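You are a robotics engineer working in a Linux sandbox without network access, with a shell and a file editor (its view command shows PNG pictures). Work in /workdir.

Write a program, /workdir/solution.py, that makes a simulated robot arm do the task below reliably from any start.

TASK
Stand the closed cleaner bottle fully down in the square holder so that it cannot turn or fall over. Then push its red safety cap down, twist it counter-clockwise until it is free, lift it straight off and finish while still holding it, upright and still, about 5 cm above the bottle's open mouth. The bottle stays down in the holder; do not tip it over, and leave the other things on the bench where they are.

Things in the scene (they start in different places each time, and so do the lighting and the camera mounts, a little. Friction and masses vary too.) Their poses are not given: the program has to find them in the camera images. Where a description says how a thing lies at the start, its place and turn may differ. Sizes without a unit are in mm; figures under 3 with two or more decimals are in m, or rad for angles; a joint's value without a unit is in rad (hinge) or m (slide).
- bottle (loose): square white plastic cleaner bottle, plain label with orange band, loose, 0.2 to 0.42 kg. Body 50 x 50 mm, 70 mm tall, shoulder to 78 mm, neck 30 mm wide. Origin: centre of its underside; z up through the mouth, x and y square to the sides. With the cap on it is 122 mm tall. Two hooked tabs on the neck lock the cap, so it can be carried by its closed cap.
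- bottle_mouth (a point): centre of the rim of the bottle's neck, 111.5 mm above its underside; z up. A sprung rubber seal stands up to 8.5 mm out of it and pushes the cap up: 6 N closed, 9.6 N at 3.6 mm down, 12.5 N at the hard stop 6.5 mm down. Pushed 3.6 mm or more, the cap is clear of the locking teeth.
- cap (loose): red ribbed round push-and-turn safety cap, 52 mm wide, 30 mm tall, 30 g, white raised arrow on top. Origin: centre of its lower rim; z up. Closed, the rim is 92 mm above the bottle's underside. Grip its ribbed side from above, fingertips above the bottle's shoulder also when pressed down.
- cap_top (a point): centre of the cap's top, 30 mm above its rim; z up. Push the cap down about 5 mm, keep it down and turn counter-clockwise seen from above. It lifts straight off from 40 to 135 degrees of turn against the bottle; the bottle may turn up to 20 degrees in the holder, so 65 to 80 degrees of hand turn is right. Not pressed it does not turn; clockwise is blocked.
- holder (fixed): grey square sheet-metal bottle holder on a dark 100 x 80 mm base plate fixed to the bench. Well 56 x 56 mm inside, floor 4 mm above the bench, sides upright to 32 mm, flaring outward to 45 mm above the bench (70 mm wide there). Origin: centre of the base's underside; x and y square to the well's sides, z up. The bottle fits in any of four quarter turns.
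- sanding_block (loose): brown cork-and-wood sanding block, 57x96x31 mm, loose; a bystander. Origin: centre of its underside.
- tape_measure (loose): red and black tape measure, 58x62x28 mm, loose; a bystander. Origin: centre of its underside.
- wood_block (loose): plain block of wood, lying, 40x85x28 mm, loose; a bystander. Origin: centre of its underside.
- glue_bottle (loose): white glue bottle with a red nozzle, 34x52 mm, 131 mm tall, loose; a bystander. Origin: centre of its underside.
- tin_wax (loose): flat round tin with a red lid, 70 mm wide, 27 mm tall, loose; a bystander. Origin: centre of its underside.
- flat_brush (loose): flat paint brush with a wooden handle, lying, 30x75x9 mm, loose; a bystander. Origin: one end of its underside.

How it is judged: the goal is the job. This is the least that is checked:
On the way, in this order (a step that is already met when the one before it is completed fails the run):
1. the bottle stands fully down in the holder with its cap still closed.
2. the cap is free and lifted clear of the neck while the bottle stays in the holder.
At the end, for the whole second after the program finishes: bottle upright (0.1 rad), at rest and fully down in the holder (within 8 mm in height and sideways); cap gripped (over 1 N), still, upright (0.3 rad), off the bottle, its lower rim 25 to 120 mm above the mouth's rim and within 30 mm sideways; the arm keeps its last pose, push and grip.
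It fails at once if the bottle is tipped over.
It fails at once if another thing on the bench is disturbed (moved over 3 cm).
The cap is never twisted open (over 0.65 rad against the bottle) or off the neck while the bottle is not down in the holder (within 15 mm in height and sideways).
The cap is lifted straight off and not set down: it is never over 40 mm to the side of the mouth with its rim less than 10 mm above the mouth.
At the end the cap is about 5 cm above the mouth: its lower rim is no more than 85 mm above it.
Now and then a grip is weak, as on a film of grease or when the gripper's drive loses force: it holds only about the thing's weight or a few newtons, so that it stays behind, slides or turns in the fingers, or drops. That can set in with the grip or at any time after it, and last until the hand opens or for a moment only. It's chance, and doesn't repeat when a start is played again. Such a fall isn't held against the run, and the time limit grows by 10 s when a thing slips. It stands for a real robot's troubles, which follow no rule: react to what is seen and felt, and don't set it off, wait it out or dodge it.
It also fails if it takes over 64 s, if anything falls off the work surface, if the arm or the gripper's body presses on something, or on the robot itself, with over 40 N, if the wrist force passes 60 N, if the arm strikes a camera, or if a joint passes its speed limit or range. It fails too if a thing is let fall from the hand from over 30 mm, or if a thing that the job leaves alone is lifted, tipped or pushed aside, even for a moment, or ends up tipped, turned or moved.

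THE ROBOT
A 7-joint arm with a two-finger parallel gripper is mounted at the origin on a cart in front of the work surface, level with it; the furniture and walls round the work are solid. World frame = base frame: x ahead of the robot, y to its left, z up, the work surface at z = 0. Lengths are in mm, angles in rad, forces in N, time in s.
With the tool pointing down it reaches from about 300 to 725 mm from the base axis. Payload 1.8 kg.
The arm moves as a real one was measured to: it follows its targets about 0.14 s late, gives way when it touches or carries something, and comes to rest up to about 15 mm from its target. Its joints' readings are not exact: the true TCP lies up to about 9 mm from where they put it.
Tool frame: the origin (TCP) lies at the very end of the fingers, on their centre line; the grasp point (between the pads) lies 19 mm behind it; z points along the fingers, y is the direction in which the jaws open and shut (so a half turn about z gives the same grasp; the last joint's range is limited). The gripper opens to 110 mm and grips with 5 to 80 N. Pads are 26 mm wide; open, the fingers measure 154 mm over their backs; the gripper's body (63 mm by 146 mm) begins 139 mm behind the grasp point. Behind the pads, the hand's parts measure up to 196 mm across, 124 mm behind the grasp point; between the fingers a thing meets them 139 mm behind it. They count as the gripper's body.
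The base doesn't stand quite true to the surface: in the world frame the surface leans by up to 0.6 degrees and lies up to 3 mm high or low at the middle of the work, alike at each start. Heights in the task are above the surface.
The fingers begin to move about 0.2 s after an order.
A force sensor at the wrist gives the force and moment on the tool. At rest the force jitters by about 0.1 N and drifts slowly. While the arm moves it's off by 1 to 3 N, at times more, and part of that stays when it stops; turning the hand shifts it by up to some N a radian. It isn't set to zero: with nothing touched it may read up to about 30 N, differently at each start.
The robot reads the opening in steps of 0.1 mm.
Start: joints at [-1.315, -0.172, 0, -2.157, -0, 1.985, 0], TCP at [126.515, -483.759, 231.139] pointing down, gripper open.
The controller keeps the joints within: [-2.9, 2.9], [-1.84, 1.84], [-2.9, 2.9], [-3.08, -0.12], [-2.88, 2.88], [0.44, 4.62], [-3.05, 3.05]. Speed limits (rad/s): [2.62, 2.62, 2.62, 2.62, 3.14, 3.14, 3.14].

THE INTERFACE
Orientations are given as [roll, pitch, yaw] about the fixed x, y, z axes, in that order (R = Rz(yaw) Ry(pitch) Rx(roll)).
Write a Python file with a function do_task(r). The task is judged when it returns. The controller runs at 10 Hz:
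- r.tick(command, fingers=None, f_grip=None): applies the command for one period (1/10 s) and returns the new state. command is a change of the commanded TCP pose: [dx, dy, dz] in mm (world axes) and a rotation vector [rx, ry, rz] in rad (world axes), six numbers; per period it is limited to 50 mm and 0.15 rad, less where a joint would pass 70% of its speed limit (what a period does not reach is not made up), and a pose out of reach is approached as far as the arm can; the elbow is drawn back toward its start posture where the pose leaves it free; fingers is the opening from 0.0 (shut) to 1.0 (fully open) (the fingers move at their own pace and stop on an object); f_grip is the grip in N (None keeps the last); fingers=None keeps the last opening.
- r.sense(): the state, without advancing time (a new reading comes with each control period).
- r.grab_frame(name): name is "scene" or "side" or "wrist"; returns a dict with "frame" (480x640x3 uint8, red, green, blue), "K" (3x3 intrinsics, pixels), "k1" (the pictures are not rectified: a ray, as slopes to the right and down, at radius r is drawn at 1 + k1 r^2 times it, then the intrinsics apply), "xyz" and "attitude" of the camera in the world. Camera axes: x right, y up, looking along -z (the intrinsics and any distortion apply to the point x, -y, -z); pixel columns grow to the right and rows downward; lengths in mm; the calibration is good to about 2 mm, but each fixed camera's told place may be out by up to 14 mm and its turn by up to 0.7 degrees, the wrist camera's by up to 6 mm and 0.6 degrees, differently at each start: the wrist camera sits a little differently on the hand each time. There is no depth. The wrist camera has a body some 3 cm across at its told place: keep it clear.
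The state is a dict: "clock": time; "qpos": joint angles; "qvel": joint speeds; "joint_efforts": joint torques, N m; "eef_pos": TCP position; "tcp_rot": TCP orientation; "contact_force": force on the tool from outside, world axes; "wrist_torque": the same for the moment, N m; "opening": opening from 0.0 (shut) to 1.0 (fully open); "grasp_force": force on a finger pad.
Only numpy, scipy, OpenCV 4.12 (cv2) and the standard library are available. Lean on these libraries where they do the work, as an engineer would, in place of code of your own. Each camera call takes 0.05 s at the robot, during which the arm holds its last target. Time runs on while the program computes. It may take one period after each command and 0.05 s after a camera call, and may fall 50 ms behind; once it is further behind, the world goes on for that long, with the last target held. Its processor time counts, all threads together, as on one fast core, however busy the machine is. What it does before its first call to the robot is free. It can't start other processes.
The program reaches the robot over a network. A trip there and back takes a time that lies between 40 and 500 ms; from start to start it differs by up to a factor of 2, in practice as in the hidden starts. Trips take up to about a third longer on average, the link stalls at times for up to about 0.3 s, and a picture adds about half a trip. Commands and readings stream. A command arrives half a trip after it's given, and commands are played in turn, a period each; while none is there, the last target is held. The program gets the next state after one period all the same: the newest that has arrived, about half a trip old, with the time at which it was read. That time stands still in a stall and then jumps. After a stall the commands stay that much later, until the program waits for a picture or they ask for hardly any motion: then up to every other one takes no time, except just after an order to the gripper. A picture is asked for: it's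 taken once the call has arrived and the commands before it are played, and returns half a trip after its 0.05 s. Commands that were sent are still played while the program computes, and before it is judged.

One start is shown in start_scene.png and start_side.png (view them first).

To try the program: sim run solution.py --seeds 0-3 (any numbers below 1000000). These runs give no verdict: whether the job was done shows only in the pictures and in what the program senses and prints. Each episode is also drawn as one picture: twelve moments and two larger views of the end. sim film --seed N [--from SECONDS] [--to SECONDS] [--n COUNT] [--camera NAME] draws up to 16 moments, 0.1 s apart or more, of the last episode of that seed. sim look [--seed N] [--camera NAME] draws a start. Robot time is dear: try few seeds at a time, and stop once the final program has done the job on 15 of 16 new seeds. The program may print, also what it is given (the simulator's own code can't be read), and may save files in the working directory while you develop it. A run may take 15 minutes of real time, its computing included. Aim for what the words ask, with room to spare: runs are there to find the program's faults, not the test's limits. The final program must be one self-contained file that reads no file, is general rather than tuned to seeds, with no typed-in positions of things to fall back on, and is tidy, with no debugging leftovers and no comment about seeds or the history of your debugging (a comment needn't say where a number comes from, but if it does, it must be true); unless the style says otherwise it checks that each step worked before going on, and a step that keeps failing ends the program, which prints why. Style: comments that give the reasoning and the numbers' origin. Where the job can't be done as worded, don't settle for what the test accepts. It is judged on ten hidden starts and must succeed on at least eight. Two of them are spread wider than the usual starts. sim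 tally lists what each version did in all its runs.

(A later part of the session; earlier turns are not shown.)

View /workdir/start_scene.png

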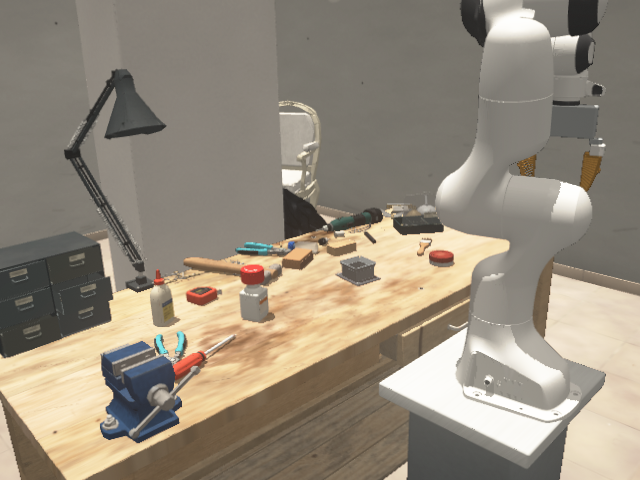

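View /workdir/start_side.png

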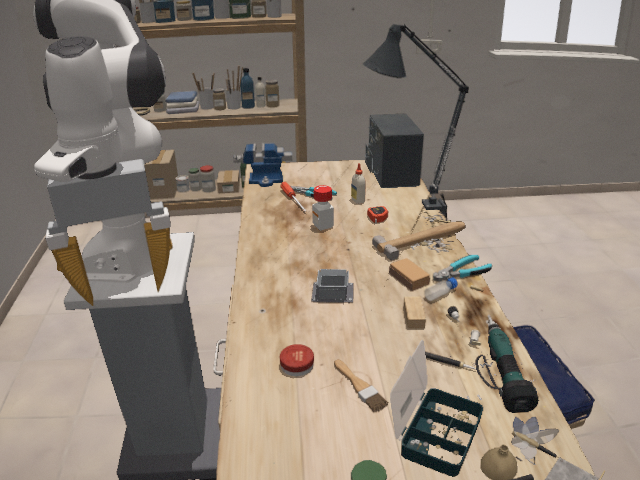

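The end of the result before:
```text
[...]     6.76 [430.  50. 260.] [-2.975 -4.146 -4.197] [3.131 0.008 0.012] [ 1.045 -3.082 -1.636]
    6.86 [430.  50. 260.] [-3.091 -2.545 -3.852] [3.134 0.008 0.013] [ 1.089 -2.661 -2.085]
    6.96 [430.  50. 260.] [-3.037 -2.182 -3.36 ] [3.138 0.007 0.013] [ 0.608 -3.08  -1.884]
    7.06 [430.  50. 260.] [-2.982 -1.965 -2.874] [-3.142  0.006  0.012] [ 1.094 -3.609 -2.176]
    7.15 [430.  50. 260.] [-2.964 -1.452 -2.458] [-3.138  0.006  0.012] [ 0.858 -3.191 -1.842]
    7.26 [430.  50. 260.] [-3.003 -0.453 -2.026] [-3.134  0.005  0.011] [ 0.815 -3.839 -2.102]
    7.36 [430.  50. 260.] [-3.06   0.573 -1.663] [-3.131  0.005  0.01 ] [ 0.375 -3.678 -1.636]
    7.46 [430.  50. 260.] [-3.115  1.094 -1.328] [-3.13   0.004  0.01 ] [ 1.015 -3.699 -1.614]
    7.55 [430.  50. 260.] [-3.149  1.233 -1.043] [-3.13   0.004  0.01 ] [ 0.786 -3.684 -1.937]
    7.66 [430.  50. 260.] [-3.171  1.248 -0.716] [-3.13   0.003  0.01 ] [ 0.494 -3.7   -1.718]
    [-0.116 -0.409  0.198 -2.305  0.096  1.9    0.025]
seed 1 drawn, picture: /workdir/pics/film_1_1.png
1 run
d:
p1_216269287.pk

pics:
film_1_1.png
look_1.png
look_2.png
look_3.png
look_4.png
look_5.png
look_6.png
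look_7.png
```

```bash
cd /workdir; cat > v.py <<'E'
import pickle,cv2,numpy as np,glob
from scipy.spatial.transform import Rotation as Ro
np.set_printoptions(precision=3,suppress=True,linewidth=200)
D=pickle.load(open(glob.glob('d/p1*')[0],'rb'))
cv2.imwrite('m.png',np.vstack([np.hstack([D['w0']['frame'],D['wrist1']['frame']]),np.hstack([D['scene1']['frame'],D['side1']['frame']])])[...,::-1])
for f,s in ((D['wrist'],D['s0']),(D['w0'],D['s_w0']),(D['wrist1'],D['s1'])):
    R=Ro.from_euler('xyz',s['tcp_rot']); print(R.inv().apply(f['xyz']-s['eef_pos']),(R.inv()*Ro.from_euler('xyz',f['attitude'])).as_matrix(),f.keys())
E
python3 v.py
```

View /workdir/m.png

```text
[  70.224   -1.208 -222.129] [[ 0.001  0.978  0.211]
 [ 1.    -0.001 -0.001]
 [-0.     0.211 -0.978]] dict_keys(['frame', 'K', 'k1', 'xyz', 'attitude'])
[  70.214   -1.192 -222.218] [[-0.001  0.978  0.211]
 [ 1.     0.001 -0.001]
 [-0.001  0.211 -0.978]] dict_keys(['frame', 'K', 'k1', 'xyz', 'attitude'])
[  70.225   -1.211 -222.118] [[ 0.001  0.978  0.211]
 [ 1.    -0.001 -0.001]
 [-0.     0.211 -0.978]] dict_keys(['frame', 'K', 'k1', 'xyz', 'attitude'])
```

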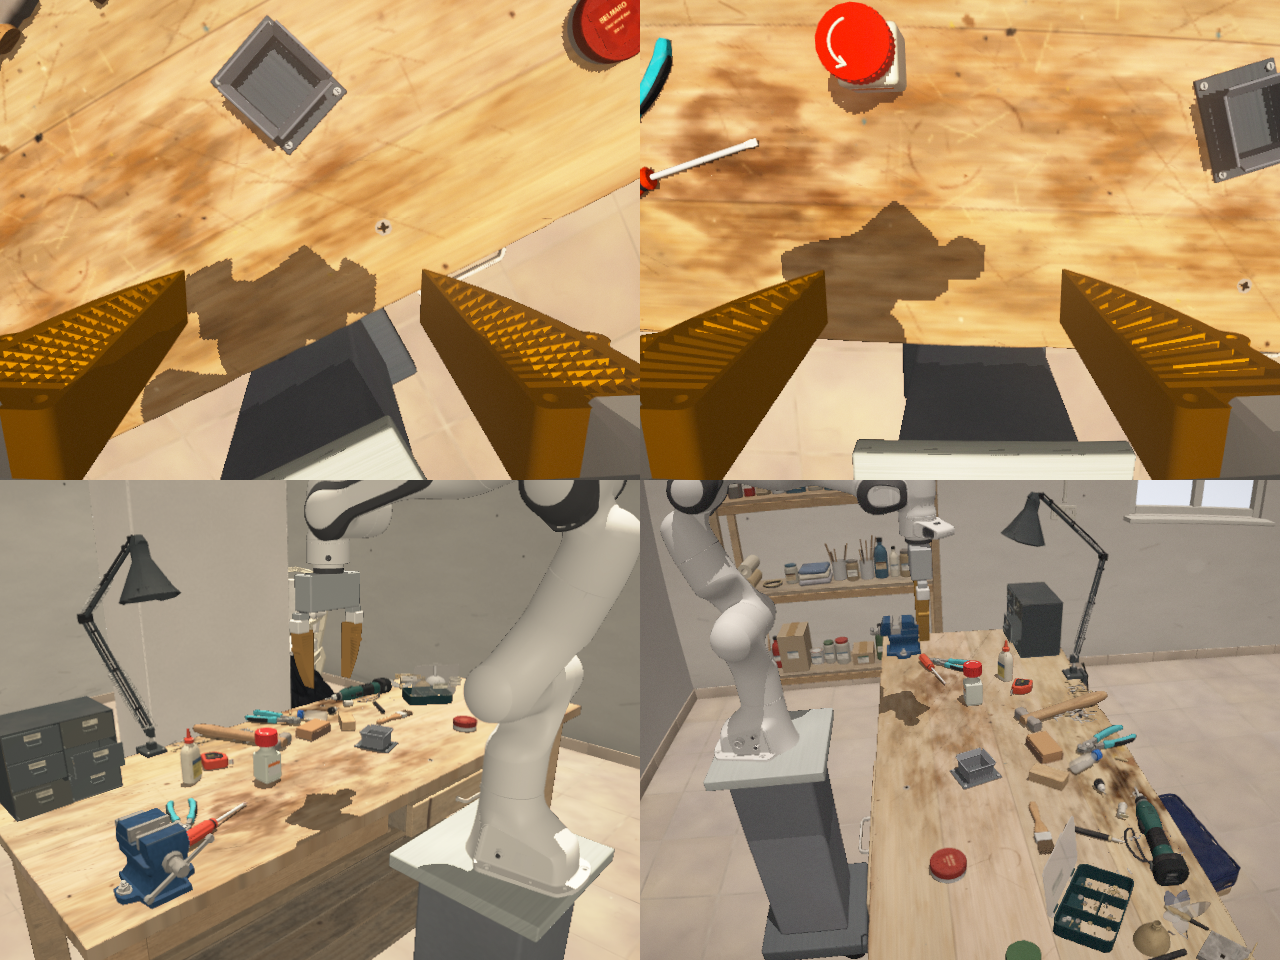

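```bash
cd /workdir; cat > v.py <<'E'
import pickle,cv2,numpy as np,glob
from scipy.spatial.transform import Rotation as Ro
np.set_printoptions(precision=1,suppress=True,linewidth=200)
D=pickle.load(open(glob.glob('d/p1*')[0],'rb'))
def ray(f,uv):
    n=cv2.undistortPoints(np.array([[uv]],float),f['K'],np.array([f['k1'],0,0,0]))[0,0]
    d=Ro.from_euler('xyz',f['attitude']).apply([n[0],-n[1],-1]); return f['xyz'],d/np.linalg.norm(d)
def pl(f,uv,z):
    o,d=ray(f,uv); return o+d*(z-o[2])/d[2]
def tri(a,b):
    A=0;B=0
    for o,d in (a,b): M=np.eye(3)-np.outer(d,d);A=A+M;B=B+M@o
    return np.linalg.solve(A,B)
sc,si=D['scene1'],D['side1']
print('lamp head',tri(ray(sc,(150,115)),ray(si,(385,58))), 'lamp top',tri(ray(sc,(135,60)),ray(si,(398,16))))
print('cap',tri(ray(sc,(266,253)),ray(si,(333,185))),pl(D['wrist1'],(214,41),122))
print('glue',tri(ray(sc,(190,253)),ray(si,(366,162))))
print('holder',pl(D['w0'],(273,75),45),pl(si,(335,277),45))
print('tin',pl(si,(308,382),27),'vise',tri(ray(sc,(140,335)),ray(si,(258,138))))
for n,uv in dict(tape=(381,206),hammer=(388,238),sand=(403,264),wood=(408,293),brush=(398,345),lid=(420,390),edge=(235,300)).items(): print(n,pl(si,uv,20))
for n,uv in dict(s2h=(289,255),s2b=(363,305),s3h=(364,322),s4h=(309,215),s4b=(341,315),s6h=(285,228),s5b=(318,235)).items(): print(n,pl(si,uv,10))
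z=lambda a,k:cv2.resize(a,None,fx=k,fy=k,interpolation=cv2.INTER_NEAREST)
a=z(D['wrist']['frame'][250:370,130:250],5);b=z(D['wrist1']['frame'][250:370,380:500],5)
c=z(D['w0']['frame'][10:160,200:350],4);d=z(D['wrist1']['frame'][0:150,150:300],4)
cv2.imwrite('m.png',np.vstack([np.hstack([a,b]),np.hstack([c,d])])[...,::-1])
E
python3 v.py; for s in 10 11 12 13 14 15 16 17 18; do sim look --seed $s --camera wrist >/dev/null; done;  for s in $(seq 10 25); do sim look --seed $s --camera side >/dev/null; done; python3 -c "
import cv2,numpy as np
I=[cv2.imread(f'pics/look_{i}.png')[220:400,100:500] for i in range(8,17)]
cv2.imwrite('m2.png',np.vstack([np.hstack(I[i:i+3]) for i in (0,3,6)]))
I=[cv2.imread(f'pics/look_{i}.png')[130:430,190:540] for i in range(17,33)]
cv2.imwrite('m3.png',np.vstack([np.hstack(I[i:i+4]) for i in (0,4,8,12)]))"
```

View /workdir/m.png

View /workdir/m2.png

View /workdir/m3.png

```text
lamp head [751.9 275.5 422.1] lamp top [787.7 279.4 538.1]
cap [568.8 114.8 106.5] [562.8 124.8 122. ]
glue [690.7 244.5 110.3]
holder [ 525.6 -225.1   45. ] [ 517.3 -239.2   45. ]
tin [ 419.4 -534.5   27. ] vise [377.3 528.  120.4]
tape [712.6 124.7  20. ]
hammer [689.3 -55.3  20. ]
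sand [ 696.2 -181.7   20. ]
wood [ 676.5 -297.6   20. ]
brush [ 610.3 -460.5   20. ]
lid [ 619.7 -585.3   20. ]
edge [ 284.9 -252.3   20. ]
s2h [422.7 -73.4  10. ]
s2b [ 569.3 -309.    10. ]
s3h [ 559.7 -366.6   10. ]
s4h [498.2 128.5  10. ]
s4b [ 514.8 -334.4   10. ]
s6h [423.1  66.6  10. ]
s5b [509.4  11.5  10. ]
```

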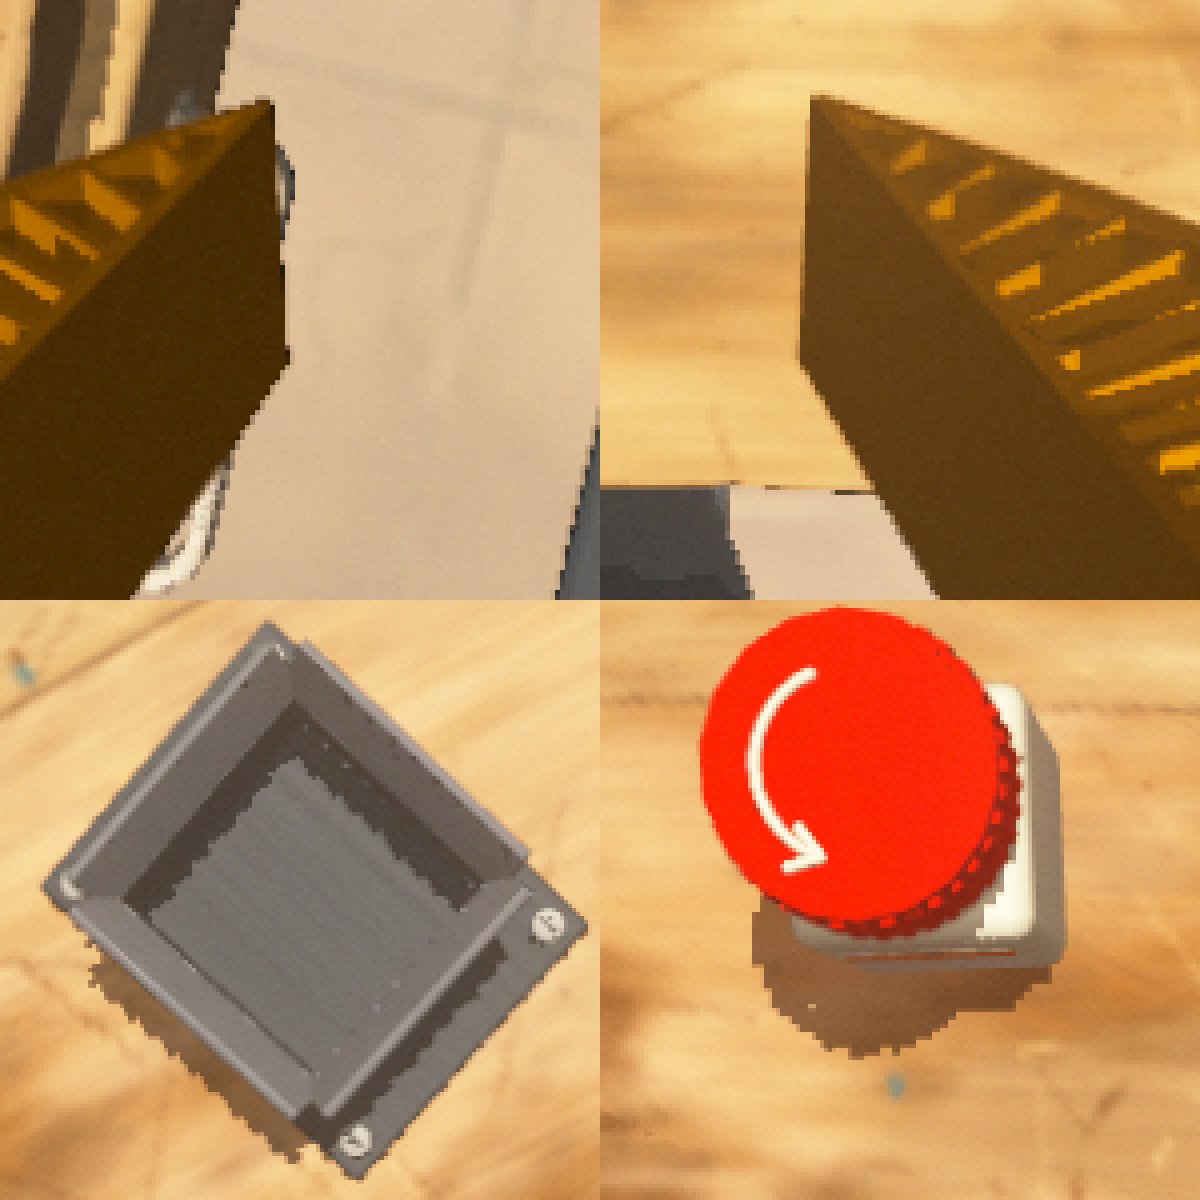

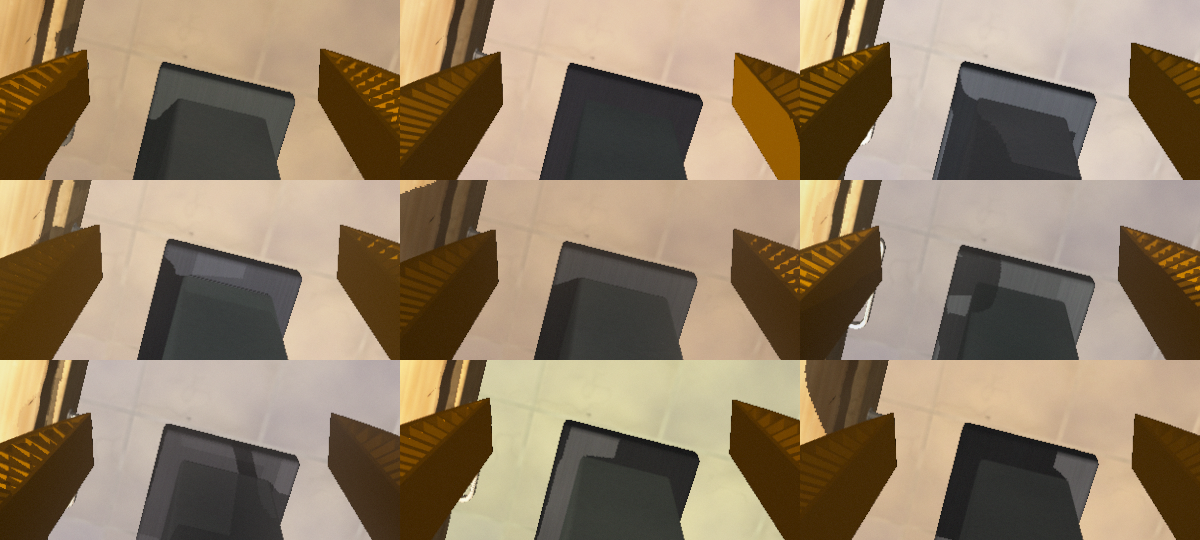

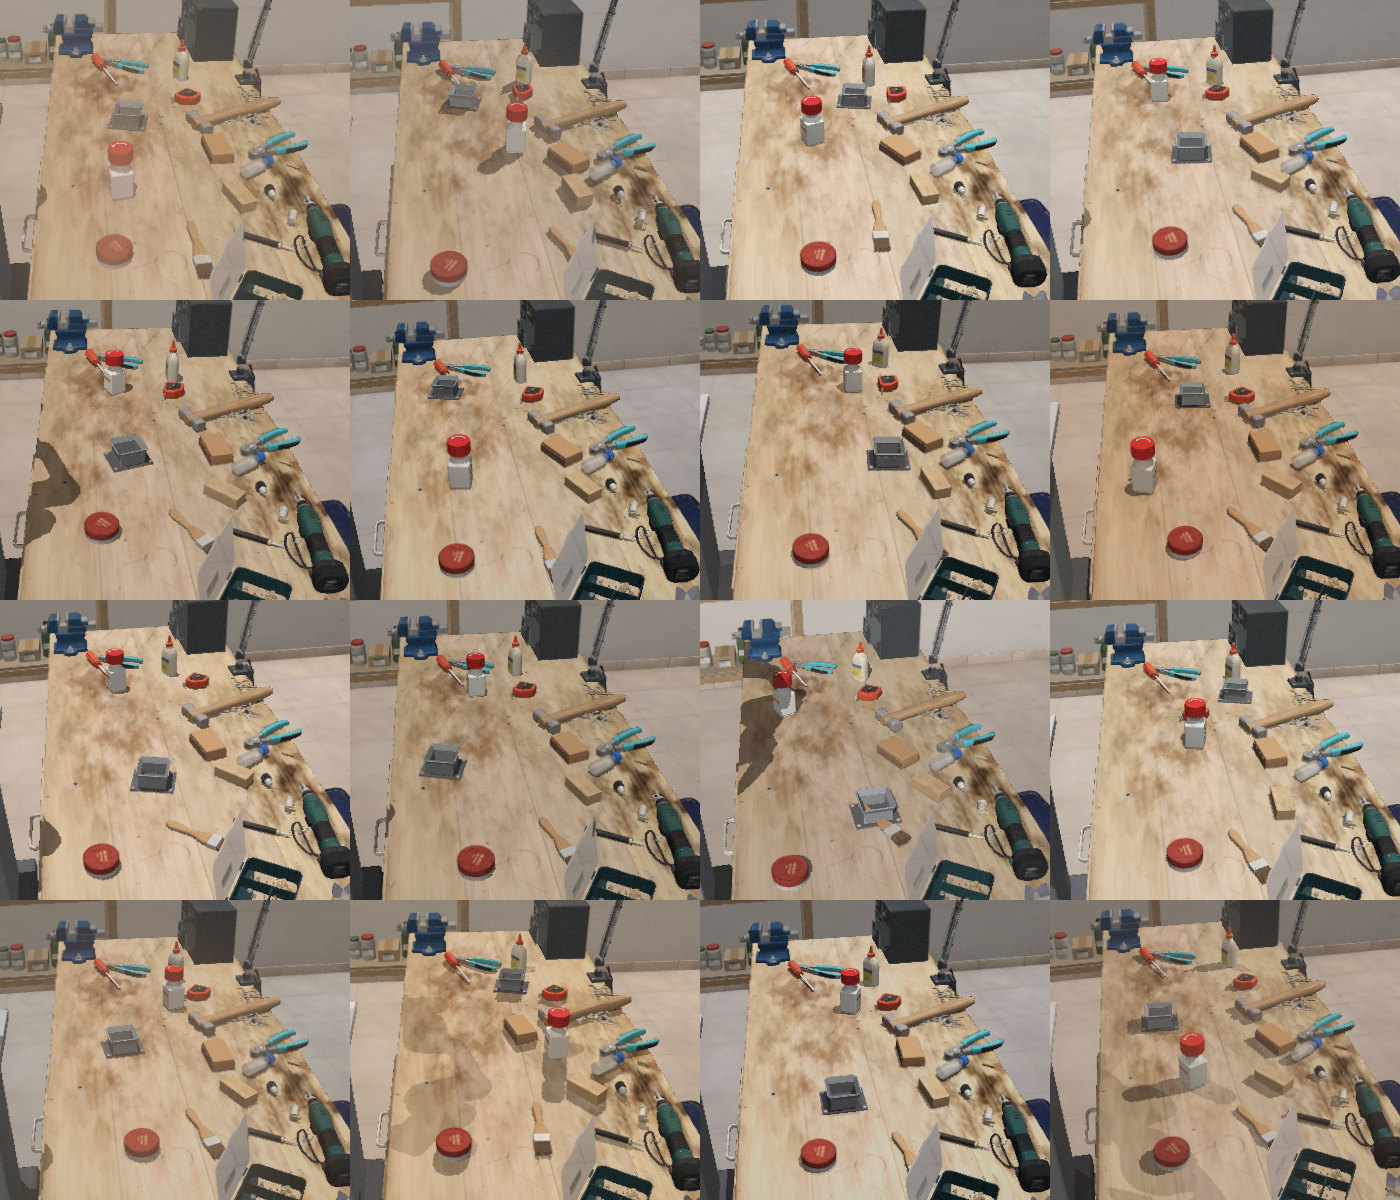

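```bash
cd /workdir; cat > probe2.py <<'E'
import pickle, uuid
def do_task(r):
    D={'s0':r.sense()}
    for n in ('scene','side','wrist'): D[n]=r.grab_frame(n)
    n='d/st_%s.pk'%uuid.uuid4().hex[:8]; pickle.dump(D,open(n,'wb')); print('FILE',n,r.sense()['clock'])
E
sim run probe2.py --seeds 10-29 > log.txt; python3 - <<'E'
import re,os
t=open('/workdir/log.txt').read()
for s,f,c in re.findall(r'seed (\d+): ran.*?FILE (\S+) (\S+)',t,re.S): os.rename('/workdir/'+f,f'/workdir/d/start{s}.pk'); print(s,c,end='; ')
E
```

```text
10 0.9083; 11 0.7333; 12 0.6083; 13 0.8667; 14 0.6083; 15 0.7667; 16 0.9167; 17 0.7333; 18 0.8417; 19 0.7833; 20 0.6333; 21 0.725; 22 0.7333; 23 0.7; 24 0.8167; 25 0.5833; 26 0.575; 27 0.9167; 28 0.7833; 29 0.7;
```

```bash
cd /workdir; cat > v.py <<'E'
import pickle,cv2,numpy as np,glob
from scipy.spatial.transform import Rotation as Ro
np.set_printoptions(precision=1,suppress=True,linewidth=200)
def proj(f,P):
    q=(P-f['xyz'])@Ro.from_euler('xyz',f['attitude']).as_matrix()*[1,-1,-1]
    n=q[...,:2]/q[...,2:]; n=n*(1+f['k1']*(n**2).sum(-1,keepdims=True)); return n*f['K'][0,0]+f['K'][:2,2]
X,Y=np.meshgrid(np.arange(300,760,4.),np.arange(-500,320,4.))
rows=[]
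for s in range(10,30):
    D=pickle.load(open(f'd/start{s}.pk','rb')); o=[]
    for n in ('side','scene'):
        uv=proj(D[n],np.dstack([X,Y,X*0+20])).astype(np.float32)
        o.append(cv2.remap(D[n]['frame'],uv[...,0],uv[...,1],cv2.INTER_LINEAR)[::-1])
    rows.append(np.hstack(o))
    f=D['wrist'];st=D['s0'];R=Ro.from_euler('xyz',st['tcp_rot']); print(s,R.inv().apply(f['xyz']-st['eef_pos']),np.degrees((R.inv()*Ro.from_euler('xyz',f['attitude'])).as_euler('xyz')),f['K'][0,0].round(1),f['K'][:2,2],round(f['k1'],3), f['frame'][310,430],f['frame'][310,175])
cv2.imwrite('m.png',cv2.resize(np.vstack([np.hstack(rows[i:i+5]) for i in range(0,20,5)]),None,fx=1.6,fy=1.6)[...,::-1])
E
python3 v.py
```

View /workdir/m.png

```text
10 [  70.2   -1.2 -222.1] [167.8   0.   89.9] 492.1 [312.9 244.2] -0.072 [70 41  1] [70 39  0]
11 [  70.2   -1.2 -222.2] [167.8   0.   89.9] 492.1 [312.9 244.2] -0.072 [222 194 170] [65 40  5]
12 [  70.2   -1.2 -222.1] [167.8   0.   89.9] 492.1 [312.9 244.2] -0.072 [71 47  8] [60 39  4]
13 [  70.2   -1.2 -222.1] [167.8   0.   89.9] 492.1 [312.9 244.2] -0.072 [219 196 174] [85 55 16]
14 [  70.2   -1.2 -222.1] [167.8   0.   89.9] 492.1 [312.9 244.2] -0.072 [173 149 122] [62 40  5]
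15 [  70.2   -1.2 -222.1] [167.8   0.   89.9] 492.1 [312.9 244.2] -0.072 [68 46 25] [65 47 25]
16 [  70.2   -1.2 -222.1] [167.8   0.   89.9] 492.1 [312.9 244.2] -0.072 [71 52 34] [63 45 19]
17 [  70.2   -1.2 -222.1] [167.8   0.   89.9] 492.1 [312.9 244.2] -0.072 [67 41  0] [68 40  3]
18 [  70.2   -1.2 -222.1] [167.8   0.   89.9] 492.1 [312.9 244.2] -0.072 [213 184 151] [68 44  5]
19 [  70.2   -1.2 -222.1] [167.8   0.   89.9] 492.1 [312.9 244.2] -0.072 [64 40  5] [90 70 41]
20 [  70.2   -1.2 -222.1] [167.8   0.   89.9] 492.1 [312.9 244.2] -0.072 [67 47 12] [129  85  11]
21 [  70.2   -1.2 -222.1] [167.8   0.   89.9] 492.1 [312.9 244.2] -0.072 [196 180 161] [52 32  1]
22 [  70.2   -1.2 -222.1] [167.8   0.   89.9] 492.1 [312.9 244.2] -0.072 [54 32  1] [60 39  8]
23 [  70.2   -1.2 -222.1] [167.8   0.   89.9] 492.1 [312.9 244.2] -0.072 [227 194 156] [71 43  5]
24 [  70.2   -1.2 -222.1] [167.8   0.   89.9] 492.1 [312.9 244.2] -0.072 [46 28  0] [47 30  6]
25 [  70.2   -1.2 -222.1] [167.8   0.   89.9] 492.1 [312.9 244.2] -0.072 [167 103   0] [81 51  3]
26 [  70.2   -1.2 -222.1] [167.8   0.   89.9] 492.1 [312.9 244.2] -0.072 [63 40  1] [64 40  3]
27 [  70.2   -1.2 -222.1] [167.8   0.   89.9] 492.1 [312.9 244.2] -0.072 [216 202 187] [65 40  5]
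28 [  70.2   -1.2 -222.1] [167.8   0.   89.9] 492.1 [312.9 244.2] -0.072 [65 42  7] [64 41  5]
29 [  70.2   -1.2 -222.1] [167.8   0.   89.9] 492.1 [312.9 244.2] -0.072 [167 147 116] [58 35  2]
```

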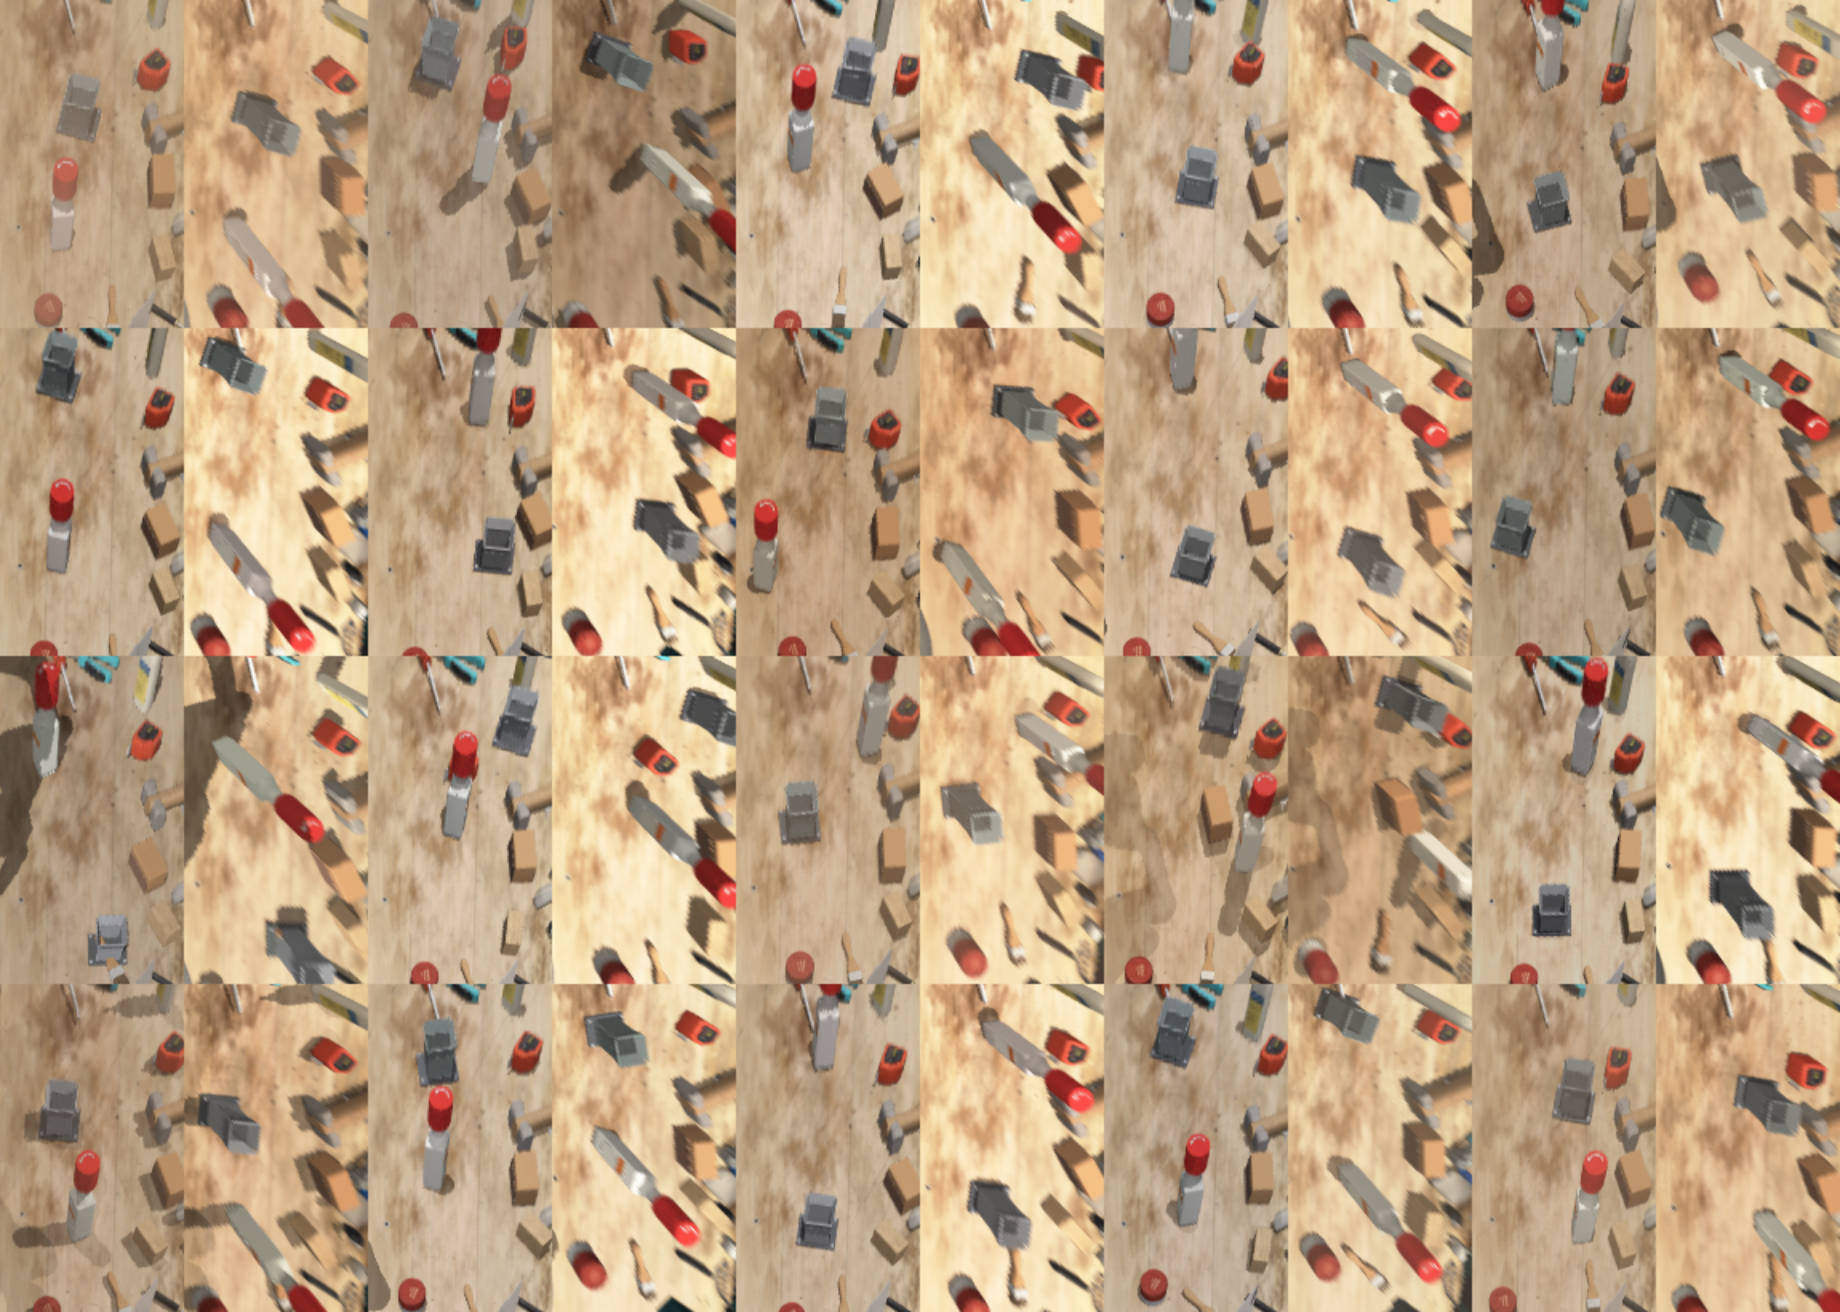

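```bash
cd /workdir; cat > vis.py <<'E'
import cv2
import numpy as np
from scipy import ndimage, optimize
from scipy.spatial.transform import Rotation

class View:
    def __init__(self, shot, shift=np.zeros(3)):
        self.rgb = np.asarray(shot["frame"], np.float32)
        self.K, self.k1 = np.asarray(shot["K"], float), shot["k1"]
        self.R = Rotation.from_euler("xyz", shot["attitude"]).as_matrix() * [1, -1, -1]
        self.origin = shot["xyz"] + self.R @ shift

    def project(self, points):
        q = (points - self.origin) @ self.R
        slope = q[..., :2] / q[..., 2:]
        slope = slope * (1 + self.k1 * (slope ** 2).sum(-1, keepdims=True))
        return slope * self.K[[0, 1], [0, 1]] + self.K[:2, 2]

def ramp(x, zero, one):
    return np.clip((x - zero) / (one - zero), 0, 1)

def sample(image, uv):
    return ndimage.map_coordinates(image, [uv[..., 1], uv[..., 0]], order=1)

def redness(rgb):
    r, g, b = np.moveaxis(rgb, -1, 0)
    return ramp((r - g - 1.5*np.abs(g - b)) / (r + 10), 0.08, 0.25)

def warmth(rgb):
    return (rgb[..., 0] - rgb[..., 2]) / (rgb[..., 0] + rgb[..., 2] + 10)

def survey(views):
    grid = np.stack(np.meshgrid(np.arange(300., 730, 5), np.arange(-560., 400, 5), [0.], indexing="ij"), -1)[:, :, 0]
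    cap, holder = 1, 1
    for v in views:
        at = lambda img, z: sample(img, v.project(grid + [0, 0, z]))
        w, light = warmth(v.rgb), v.rgb.sum(-1)
        grey = ramp(w / np.median(at(w, 0)), 0.75, 0.45) * ramp(w, -0.15, -0.08)
        dark = ramp(light / np.median(at(light, 0)), 1.0, 0.85)
        blob = lambda img, z, n: ndimage.uniform_filter(at(img, z), n)
        c = blob(redness(v.rgb), 107, 9) * (0.3 + blob(grey, 45, 7))
        h = blob(grey * dark, 20, 15) * (1 - blob(redness(v.rgb), 107, 9)*0.5)
        cap = cap * (0.05 + ndimage.gaussian_filter(c, 2))
        holder = holder * (0.05 + ndimage.gaussian_filter(h, 2))
    def peaks(score):
        top = score == ndimage.maximum_filter(score, 17)
        order = np.argsort(-score[top])[:3]
        return grid[top][order], score[top][order]
    return peaks(cap), peaks(holder)

def fingerness(rgb):
    r, g, b = np.moveaxis(rgb, -1, 0)
    return ramp((r - b) / (r + 5), 0.38, 0.5)
E
cat > v.py <<'E'
from vis import *
import pickle,time
np.set_printoptions(precision=2,suppress=True,linewidth=200)
T=[]
for s in range(10,30):
    D=pickle.load(open(f'd/start{s}.pk','rb')); t=time.time()
    c,h=survey([View(D['side']),View(D['scene'])]); print(s,c[0][0,:2],c[1],h[0][0,:2],h[1],h[0][1,:2],round(time.time()-t,2))
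    f=D['wrist']['frame'][240:380,150:470]
    T.append(np.vstack([f,np.dstack([fingerness(f.astype(np.float32))*255]*3).astype(np.uint8)]))
cv2.imwrite('m.png',np.vstack([np.hstack(T[i:i+5]) for i in range(0,20,5)])[...,::-1])
E
python3 v.py
```

View /workdir/m.png

```text
10 [ 445. -265.] [0.8  0.06 0.02] [490.  35.] [0.47 0.09 0.05] [520. 395.] 0.09
11 [ 590. -100.] [1.25 0.09 0.02] [475. 165.] [0.88 0.1  0.08] [485. 395.] 0.05
12 [460. -55.] [1.21 0.07 0.02] [600. 135.] [0.94 0.21 0.08] [480. -60.] 0.04
13 [490. 185.] [1.09 0.12 0.02] [ 530. -140.] [0.98 0.19 0.11] [500. 190.] 0.05
14 [495. 180.] [1.09 0.07 0.02] [ 500. -165.] [0.88 0.44 0.08] [ 625. -560.] 0.06
15 [ 435. -250.] [1.1  0.07 0.04] [450. 210.] [0.78 0.2  0.09] [ 460. -275.] 0.06
16 [575. 150.] [1.18 0.03 0.03] [ 620. -220.] [0.92 0.28 0.14] [605. 125.] 0.06
17 [ 375. -270.] [0.7  0.04 0.02] [535. 110.] [0.78 0.14 0.05] [ 385. -250.] 0.05
18 [490. 195.] [1.06 0.05 0.02] [ 520. -270.] [0.95 0.45 0.21] [ 615. -560.] 0.04
19 [525. 195.] [1.28 0.08 0.02] [ 405. -185.] [0.97 0.1  0.07] [695. 305.] 0.04
20 [415.  75.] [1.31 0.1  0.02] [ 570. -410.] [0.63 0.13 0.07] [400. 110.] 0.04
21 [525. -65.] [0.85 0.06 0.05] [680. 180.] [0.87 0.18 0.13] [520. -80.] 0.05
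22 [625. 110.] [1.01 0.03 0.02] [455. -95.] [0.68 0.17 0.11] [625. 130.] 0.04
23 [ 660. -170.] [1.23 0.1  0.05] [600. 200.] [0.91 0.16 0.06] [ 620. -560.] 0.04
24 [590. 105.] [1.   0.06 0.03] [ 505. -300.] [0.92 0.24 0.13] [585. 145.] 0.04
25 [ 485. -305.] [0.69 0.03 0.03] [440. -35.] [0.83 0.15 0.11] [725. 395.] 0.05
26 [ 465. -120.] [1.1  0.06 0.04] [480. 165.] [0.94 0.22 0.17] [ 635. -560.] 0.05
27 [520. 170.] [1.34 0.07 0.03] [ 510. -280.] [0.93 0.15 0.07] [545. 140.] 0.05
28 [ 505. -220.] [0.79 0.03 0.03] [470. 220.] [0.88 0.28 0.25] [ 525. -250.] 0.07
29 [ 580. -285.] [1.21 0.09 0.02] [555.  35.] [0.95 0.15 0.12] [500. 395.] 0.07
```

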